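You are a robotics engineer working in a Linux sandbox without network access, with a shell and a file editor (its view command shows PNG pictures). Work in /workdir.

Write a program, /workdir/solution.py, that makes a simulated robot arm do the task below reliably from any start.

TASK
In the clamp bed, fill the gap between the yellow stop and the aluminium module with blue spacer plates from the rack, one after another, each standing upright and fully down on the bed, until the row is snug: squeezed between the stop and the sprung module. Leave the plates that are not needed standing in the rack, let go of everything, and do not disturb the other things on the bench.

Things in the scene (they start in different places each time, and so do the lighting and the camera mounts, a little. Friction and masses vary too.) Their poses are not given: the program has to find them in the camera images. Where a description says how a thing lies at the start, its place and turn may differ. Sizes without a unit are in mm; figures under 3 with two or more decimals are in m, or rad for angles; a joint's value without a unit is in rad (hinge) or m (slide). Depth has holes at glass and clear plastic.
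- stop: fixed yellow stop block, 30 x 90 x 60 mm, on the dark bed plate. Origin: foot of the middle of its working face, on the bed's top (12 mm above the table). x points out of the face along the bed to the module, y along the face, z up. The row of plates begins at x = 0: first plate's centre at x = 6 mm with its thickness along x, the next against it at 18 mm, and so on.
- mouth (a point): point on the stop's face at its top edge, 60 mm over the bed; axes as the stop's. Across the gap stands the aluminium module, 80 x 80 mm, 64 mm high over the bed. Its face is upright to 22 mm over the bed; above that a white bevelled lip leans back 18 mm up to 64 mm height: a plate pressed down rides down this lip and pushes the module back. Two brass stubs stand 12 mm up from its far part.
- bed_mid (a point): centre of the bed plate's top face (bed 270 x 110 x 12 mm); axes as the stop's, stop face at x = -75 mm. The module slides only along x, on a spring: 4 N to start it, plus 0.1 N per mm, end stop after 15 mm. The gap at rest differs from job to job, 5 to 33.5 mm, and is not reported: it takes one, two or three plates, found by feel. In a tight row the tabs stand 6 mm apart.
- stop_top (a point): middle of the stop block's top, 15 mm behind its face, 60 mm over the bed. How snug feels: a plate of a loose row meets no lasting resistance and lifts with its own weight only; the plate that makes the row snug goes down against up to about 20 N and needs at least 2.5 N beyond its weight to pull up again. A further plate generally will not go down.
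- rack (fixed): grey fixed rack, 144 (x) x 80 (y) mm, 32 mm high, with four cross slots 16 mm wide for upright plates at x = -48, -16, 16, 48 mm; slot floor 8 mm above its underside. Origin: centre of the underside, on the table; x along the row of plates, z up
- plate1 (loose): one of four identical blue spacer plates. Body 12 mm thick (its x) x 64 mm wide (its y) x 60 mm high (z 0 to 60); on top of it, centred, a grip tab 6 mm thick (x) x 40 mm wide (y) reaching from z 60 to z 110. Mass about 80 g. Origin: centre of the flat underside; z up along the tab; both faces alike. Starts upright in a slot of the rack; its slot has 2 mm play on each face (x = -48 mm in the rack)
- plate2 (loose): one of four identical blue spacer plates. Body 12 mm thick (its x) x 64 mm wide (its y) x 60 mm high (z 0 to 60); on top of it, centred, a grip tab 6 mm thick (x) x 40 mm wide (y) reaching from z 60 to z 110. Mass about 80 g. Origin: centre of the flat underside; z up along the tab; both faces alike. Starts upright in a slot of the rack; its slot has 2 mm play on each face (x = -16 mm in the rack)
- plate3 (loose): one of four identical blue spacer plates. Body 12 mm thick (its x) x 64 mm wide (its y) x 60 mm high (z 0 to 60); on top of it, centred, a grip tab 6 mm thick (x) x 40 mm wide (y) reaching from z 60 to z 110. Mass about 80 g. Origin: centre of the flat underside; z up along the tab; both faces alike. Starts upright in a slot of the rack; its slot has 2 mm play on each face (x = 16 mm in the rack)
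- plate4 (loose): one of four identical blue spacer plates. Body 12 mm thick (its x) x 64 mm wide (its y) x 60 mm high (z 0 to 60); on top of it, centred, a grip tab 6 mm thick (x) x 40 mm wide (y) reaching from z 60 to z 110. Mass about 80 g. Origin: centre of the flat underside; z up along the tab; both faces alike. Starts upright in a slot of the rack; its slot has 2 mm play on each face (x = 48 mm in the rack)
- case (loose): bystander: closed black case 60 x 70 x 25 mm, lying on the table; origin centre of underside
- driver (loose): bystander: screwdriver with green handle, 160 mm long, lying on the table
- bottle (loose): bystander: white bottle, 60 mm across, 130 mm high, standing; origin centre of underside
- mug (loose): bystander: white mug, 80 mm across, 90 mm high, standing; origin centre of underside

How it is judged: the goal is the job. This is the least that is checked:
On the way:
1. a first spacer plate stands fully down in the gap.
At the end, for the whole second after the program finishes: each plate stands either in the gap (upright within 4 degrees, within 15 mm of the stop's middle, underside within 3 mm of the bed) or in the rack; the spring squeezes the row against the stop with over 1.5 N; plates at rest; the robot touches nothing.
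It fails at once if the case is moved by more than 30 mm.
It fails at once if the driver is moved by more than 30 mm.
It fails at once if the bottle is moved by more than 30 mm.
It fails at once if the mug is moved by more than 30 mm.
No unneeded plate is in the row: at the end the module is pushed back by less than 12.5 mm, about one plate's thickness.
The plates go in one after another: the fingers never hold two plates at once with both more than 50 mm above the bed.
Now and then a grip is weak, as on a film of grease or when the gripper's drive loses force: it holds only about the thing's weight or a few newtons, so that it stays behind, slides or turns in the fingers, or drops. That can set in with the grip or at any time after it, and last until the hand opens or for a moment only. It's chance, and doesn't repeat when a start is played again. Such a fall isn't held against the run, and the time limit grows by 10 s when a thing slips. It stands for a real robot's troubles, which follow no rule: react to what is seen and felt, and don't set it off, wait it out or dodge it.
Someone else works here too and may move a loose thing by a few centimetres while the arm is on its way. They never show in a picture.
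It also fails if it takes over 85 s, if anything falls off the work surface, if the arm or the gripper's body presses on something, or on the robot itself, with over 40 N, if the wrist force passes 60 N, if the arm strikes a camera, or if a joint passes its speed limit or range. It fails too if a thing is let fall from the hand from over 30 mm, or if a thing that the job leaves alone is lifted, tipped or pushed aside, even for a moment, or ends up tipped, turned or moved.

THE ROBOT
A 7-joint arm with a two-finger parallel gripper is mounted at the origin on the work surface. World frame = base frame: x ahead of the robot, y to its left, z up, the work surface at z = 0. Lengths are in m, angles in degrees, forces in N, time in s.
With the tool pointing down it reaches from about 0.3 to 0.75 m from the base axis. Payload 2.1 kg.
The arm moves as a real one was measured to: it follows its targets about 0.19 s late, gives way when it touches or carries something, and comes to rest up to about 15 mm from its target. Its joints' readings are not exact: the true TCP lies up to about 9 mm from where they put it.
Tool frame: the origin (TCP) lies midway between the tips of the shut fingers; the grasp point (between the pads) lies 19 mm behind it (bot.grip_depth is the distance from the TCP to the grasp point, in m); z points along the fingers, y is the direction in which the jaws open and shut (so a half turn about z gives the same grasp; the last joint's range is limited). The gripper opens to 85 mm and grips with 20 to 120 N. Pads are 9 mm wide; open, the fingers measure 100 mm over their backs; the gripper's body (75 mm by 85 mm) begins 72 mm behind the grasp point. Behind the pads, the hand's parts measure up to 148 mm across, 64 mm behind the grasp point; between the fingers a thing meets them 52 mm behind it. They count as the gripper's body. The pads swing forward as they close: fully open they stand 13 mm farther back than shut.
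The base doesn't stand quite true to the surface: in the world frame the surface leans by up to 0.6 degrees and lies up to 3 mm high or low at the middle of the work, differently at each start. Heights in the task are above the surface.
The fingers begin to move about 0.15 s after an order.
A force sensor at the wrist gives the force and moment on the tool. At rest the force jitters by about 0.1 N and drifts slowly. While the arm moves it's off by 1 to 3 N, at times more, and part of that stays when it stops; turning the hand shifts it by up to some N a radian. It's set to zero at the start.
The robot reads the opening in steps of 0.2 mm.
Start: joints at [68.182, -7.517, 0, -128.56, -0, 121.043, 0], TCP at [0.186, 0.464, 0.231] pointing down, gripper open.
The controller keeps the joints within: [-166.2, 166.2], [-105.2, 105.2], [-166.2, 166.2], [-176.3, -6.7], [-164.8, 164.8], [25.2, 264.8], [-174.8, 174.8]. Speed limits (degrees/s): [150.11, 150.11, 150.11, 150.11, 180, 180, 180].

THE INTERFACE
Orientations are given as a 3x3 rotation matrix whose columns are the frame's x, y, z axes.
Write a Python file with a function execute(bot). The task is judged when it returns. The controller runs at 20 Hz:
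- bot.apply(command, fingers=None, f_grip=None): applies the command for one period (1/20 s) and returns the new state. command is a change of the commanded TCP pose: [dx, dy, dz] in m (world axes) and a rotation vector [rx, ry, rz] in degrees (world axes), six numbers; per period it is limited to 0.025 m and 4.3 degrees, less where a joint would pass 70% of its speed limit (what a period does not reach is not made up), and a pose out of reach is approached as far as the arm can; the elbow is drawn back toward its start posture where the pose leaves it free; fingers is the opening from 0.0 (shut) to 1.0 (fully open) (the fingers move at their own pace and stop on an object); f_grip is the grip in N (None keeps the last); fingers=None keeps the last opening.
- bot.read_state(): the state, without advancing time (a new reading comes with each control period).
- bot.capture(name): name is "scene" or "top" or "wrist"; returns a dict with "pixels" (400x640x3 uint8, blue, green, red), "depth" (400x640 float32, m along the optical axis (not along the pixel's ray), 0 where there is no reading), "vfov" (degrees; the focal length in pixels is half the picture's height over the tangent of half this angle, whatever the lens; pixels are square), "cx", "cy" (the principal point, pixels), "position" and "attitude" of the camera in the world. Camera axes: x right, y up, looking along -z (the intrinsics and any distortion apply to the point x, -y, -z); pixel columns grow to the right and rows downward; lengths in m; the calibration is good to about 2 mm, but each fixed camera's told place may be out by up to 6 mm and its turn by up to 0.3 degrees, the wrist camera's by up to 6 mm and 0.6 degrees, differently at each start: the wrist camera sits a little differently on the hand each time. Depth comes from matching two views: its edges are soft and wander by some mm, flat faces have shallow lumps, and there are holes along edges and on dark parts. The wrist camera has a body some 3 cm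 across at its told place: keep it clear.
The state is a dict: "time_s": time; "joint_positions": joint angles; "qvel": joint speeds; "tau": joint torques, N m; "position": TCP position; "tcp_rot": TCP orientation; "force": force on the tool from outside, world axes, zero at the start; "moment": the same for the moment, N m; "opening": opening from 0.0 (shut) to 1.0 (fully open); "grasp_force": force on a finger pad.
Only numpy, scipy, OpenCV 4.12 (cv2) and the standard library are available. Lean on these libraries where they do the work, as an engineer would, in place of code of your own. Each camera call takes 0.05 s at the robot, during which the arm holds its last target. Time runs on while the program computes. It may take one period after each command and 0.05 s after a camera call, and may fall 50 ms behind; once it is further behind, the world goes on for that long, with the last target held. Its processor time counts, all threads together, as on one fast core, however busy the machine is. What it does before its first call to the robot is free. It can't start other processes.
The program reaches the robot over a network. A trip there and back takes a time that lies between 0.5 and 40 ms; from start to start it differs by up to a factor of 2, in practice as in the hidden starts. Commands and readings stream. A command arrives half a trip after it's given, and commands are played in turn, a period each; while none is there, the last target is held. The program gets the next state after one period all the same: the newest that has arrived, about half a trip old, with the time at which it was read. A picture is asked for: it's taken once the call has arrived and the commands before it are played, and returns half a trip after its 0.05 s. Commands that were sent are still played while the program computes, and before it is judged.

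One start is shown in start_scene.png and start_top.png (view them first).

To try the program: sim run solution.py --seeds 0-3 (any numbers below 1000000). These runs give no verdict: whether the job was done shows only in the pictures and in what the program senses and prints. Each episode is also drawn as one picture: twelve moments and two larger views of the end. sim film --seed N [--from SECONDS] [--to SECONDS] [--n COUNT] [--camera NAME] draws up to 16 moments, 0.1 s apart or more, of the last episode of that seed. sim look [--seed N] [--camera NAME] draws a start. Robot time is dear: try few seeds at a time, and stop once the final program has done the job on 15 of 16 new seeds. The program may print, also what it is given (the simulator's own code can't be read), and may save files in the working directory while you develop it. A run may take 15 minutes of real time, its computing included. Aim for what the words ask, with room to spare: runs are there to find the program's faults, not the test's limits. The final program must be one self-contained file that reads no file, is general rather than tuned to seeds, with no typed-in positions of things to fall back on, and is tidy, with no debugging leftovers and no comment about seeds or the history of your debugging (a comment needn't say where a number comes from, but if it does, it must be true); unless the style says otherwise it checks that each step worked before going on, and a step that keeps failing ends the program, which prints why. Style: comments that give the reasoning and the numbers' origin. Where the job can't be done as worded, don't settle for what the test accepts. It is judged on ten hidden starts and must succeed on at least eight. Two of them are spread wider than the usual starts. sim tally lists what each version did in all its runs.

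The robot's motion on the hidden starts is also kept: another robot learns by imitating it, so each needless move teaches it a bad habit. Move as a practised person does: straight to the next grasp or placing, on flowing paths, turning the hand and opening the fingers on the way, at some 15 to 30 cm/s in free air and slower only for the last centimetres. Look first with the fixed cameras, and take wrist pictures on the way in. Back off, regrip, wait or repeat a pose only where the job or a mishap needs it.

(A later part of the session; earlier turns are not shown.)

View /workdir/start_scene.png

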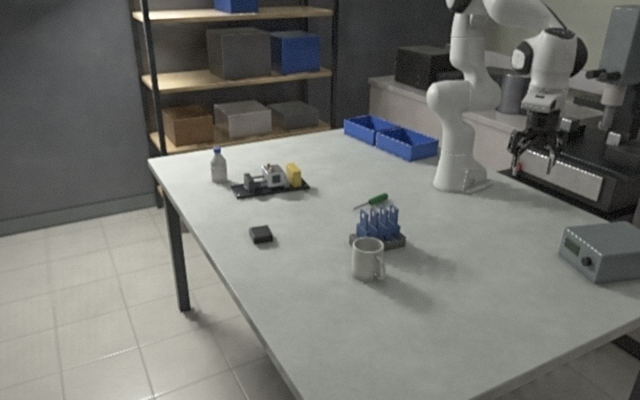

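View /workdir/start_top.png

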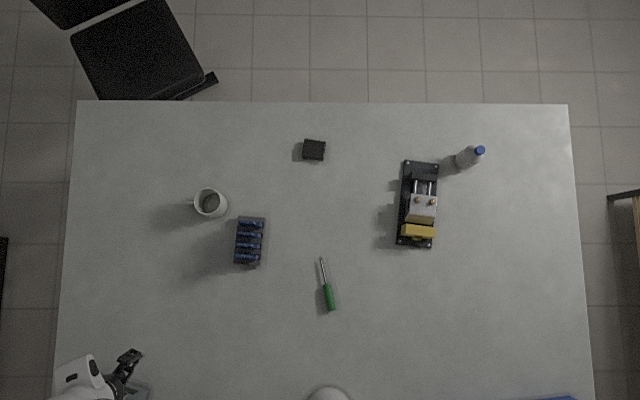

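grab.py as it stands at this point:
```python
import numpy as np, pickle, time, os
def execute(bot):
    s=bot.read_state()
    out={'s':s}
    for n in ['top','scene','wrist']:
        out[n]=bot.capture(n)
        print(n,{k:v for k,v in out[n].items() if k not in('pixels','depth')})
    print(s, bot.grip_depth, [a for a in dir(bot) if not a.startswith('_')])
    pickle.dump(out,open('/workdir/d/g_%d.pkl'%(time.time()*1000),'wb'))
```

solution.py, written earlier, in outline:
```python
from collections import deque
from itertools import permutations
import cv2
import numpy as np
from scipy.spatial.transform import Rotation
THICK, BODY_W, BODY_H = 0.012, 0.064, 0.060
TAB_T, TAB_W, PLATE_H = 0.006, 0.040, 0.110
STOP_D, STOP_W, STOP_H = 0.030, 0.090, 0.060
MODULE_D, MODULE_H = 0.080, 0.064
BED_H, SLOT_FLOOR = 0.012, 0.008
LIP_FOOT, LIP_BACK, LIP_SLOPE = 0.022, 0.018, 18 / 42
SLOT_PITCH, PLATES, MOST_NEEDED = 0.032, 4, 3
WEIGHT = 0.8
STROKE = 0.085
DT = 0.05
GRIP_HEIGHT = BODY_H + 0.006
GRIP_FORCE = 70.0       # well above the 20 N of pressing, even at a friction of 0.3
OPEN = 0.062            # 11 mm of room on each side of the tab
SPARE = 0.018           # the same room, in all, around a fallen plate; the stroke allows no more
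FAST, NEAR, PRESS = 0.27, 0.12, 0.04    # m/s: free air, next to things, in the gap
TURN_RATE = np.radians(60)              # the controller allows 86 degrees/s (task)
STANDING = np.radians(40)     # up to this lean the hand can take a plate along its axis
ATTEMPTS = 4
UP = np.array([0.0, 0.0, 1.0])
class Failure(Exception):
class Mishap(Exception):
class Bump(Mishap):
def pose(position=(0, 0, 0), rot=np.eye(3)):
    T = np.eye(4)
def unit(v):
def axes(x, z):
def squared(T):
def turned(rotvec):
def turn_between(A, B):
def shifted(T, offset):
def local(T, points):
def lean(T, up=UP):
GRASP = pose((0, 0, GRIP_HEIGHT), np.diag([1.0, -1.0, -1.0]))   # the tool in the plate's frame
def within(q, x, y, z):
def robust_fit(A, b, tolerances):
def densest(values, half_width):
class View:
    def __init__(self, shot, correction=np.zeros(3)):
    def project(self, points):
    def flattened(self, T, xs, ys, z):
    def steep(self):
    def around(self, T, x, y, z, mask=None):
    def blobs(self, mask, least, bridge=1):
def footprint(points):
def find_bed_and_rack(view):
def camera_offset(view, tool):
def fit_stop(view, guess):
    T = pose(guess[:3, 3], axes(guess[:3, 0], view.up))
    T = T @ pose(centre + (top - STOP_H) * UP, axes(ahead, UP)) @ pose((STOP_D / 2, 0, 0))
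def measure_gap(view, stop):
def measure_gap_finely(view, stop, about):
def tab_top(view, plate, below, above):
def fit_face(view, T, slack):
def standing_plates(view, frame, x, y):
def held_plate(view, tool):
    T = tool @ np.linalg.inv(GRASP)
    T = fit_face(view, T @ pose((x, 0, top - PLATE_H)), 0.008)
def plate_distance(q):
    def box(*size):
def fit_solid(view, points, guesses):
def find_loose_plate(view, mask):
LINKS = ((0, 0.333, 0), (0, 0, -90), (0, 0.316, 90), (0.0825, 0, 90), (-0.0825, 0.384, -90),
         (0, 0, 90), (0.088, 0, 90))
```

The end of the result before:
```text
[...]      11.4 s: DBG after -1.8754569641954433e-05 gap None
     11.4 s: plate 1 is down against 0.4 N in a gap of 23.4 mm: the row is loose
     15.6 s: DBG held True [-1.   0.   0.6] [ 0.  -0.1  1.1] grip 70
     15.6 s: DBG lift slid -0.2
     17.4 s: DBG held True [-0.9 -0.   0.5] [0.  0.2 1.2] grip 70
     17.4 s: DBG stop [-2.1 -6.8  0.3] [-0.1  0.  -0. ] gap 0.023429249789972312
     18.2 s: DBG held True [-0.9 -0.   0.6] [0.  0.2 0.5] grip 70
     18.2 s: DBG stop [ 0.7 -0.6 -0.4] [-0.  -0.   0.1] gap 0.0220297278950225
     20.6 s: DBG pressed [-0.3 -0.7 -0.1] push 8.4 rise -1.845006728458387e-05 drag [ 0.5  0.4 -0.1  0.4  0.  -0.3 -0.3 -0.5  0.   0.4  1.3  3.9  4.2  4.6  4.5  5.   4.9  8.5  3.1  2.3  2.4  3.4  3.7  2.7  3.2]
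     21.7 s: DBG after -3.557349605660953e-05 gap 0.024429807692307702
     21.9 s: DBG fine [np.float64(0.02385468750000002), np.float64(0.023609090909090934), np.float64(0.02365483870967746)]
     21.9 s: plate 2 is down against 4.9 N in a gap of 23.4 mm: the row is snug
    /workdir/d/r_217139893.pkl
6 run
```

```bash
cd /workdir; cat > t12.py <<'E'
import pickle,glob,sys
from solution import *
np.set_printoptions(precision=3,suppress=True,linewidth=200)
log,caps=pickle.load(open('d/r_217007589.pkl','rb'));v=View(caps[1][1])
for m,l,b in[(v.yellow&(v.height>.05)&(v.height<.095),30,1),(v.blue&(v.height>.03)&(v.height<.13),30,7)]:
    for bl in v.blobs(m,l,b): print(len(bl[0]),footprint(v.points[bl]))
im=v.pixels.copy();im[v.blue&(v.height>.03)]=(0,0,255);im[v.yellow&(v.height>.05)]=(0,255,0)
cv2.imwrite('a.png',cv2.resize(np.vstack([v.pixels,im]),None,fx=2,fy=2))
E
python3 t12.py
```

View /workdir/a.png

```text
282 (array([0.429, 0.165, 0.   ]), array([0.093, 0.996, 0.   ]), np.float64(0.08540067225807274), np.float64(0.030259452792555264))
62 (array([ 0.626, -0.324,  0.   ]), array([-0.169,  0.986,  0.   ]), np.float64(0.03435742573475975), np.float64(0.021314433135729338))
```

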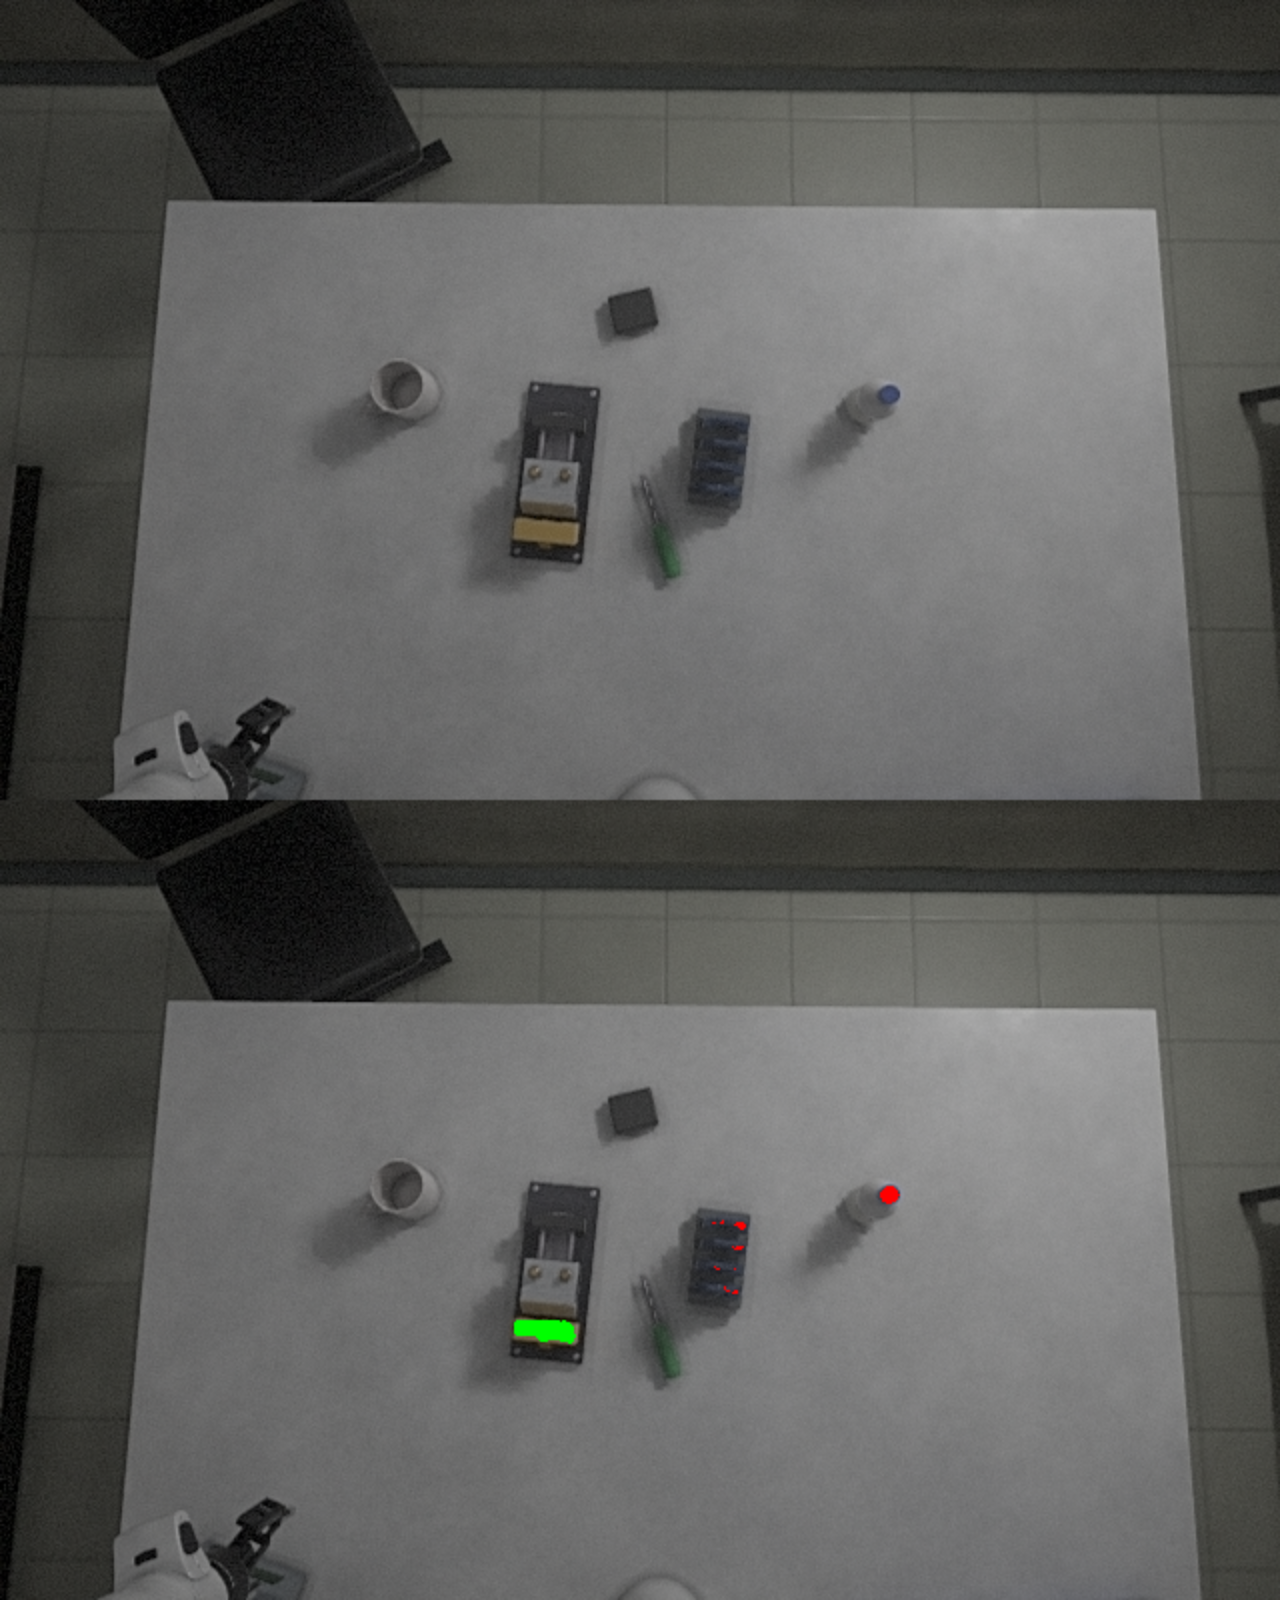

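```bash
cd /workdir; sim run grab.py --seeds 12-31 >/dev/null; cat > t13.py <<'E'
import pickle,glob,sys
from solution import *
def tops():
    for f in sorted(glob.glob('d/g_*')): o=pickle.load(open(f,'rb'));yield o['top'],o['wrist'],o['s']
    for f in sorted(glob.glob('d/r_2170*')+glob.glob('d/r_2171*')): c=pickle.load(open(f,'rb'))[1];yield c[1][1],c[0][1],c[0][2]
if __name__=='__main__':
  ims=[]
  for t,w,s in tops():
    v=View(t);tab=np.median(v.pixels[abs(v.height)<.005][::20],0);n=cv2.blur(v.pixels,(3,3))/tab;b=(n[...,0]-n[...,2])/(n.mean(2)+.05);b[~(v.height>.015)]=0
    m=cv2.applyColorMap(np.clip(b*255/.8+128,0,255).astype(np.uint8),cv2.COLORMAP_TURBO)
    ims.append(np.hstack([v.pixels[130:330,170:510],m[130:330,170:510]]))
  while len(ims)%3: ims.append(ims[0]*0)
  cv2.imwrite('a.png',np.vstack([np.hstack(ims[i:i+3]) for i in range(0,len(ims),3)]))
E
python3 t13.py
```

View /workdir/a.png

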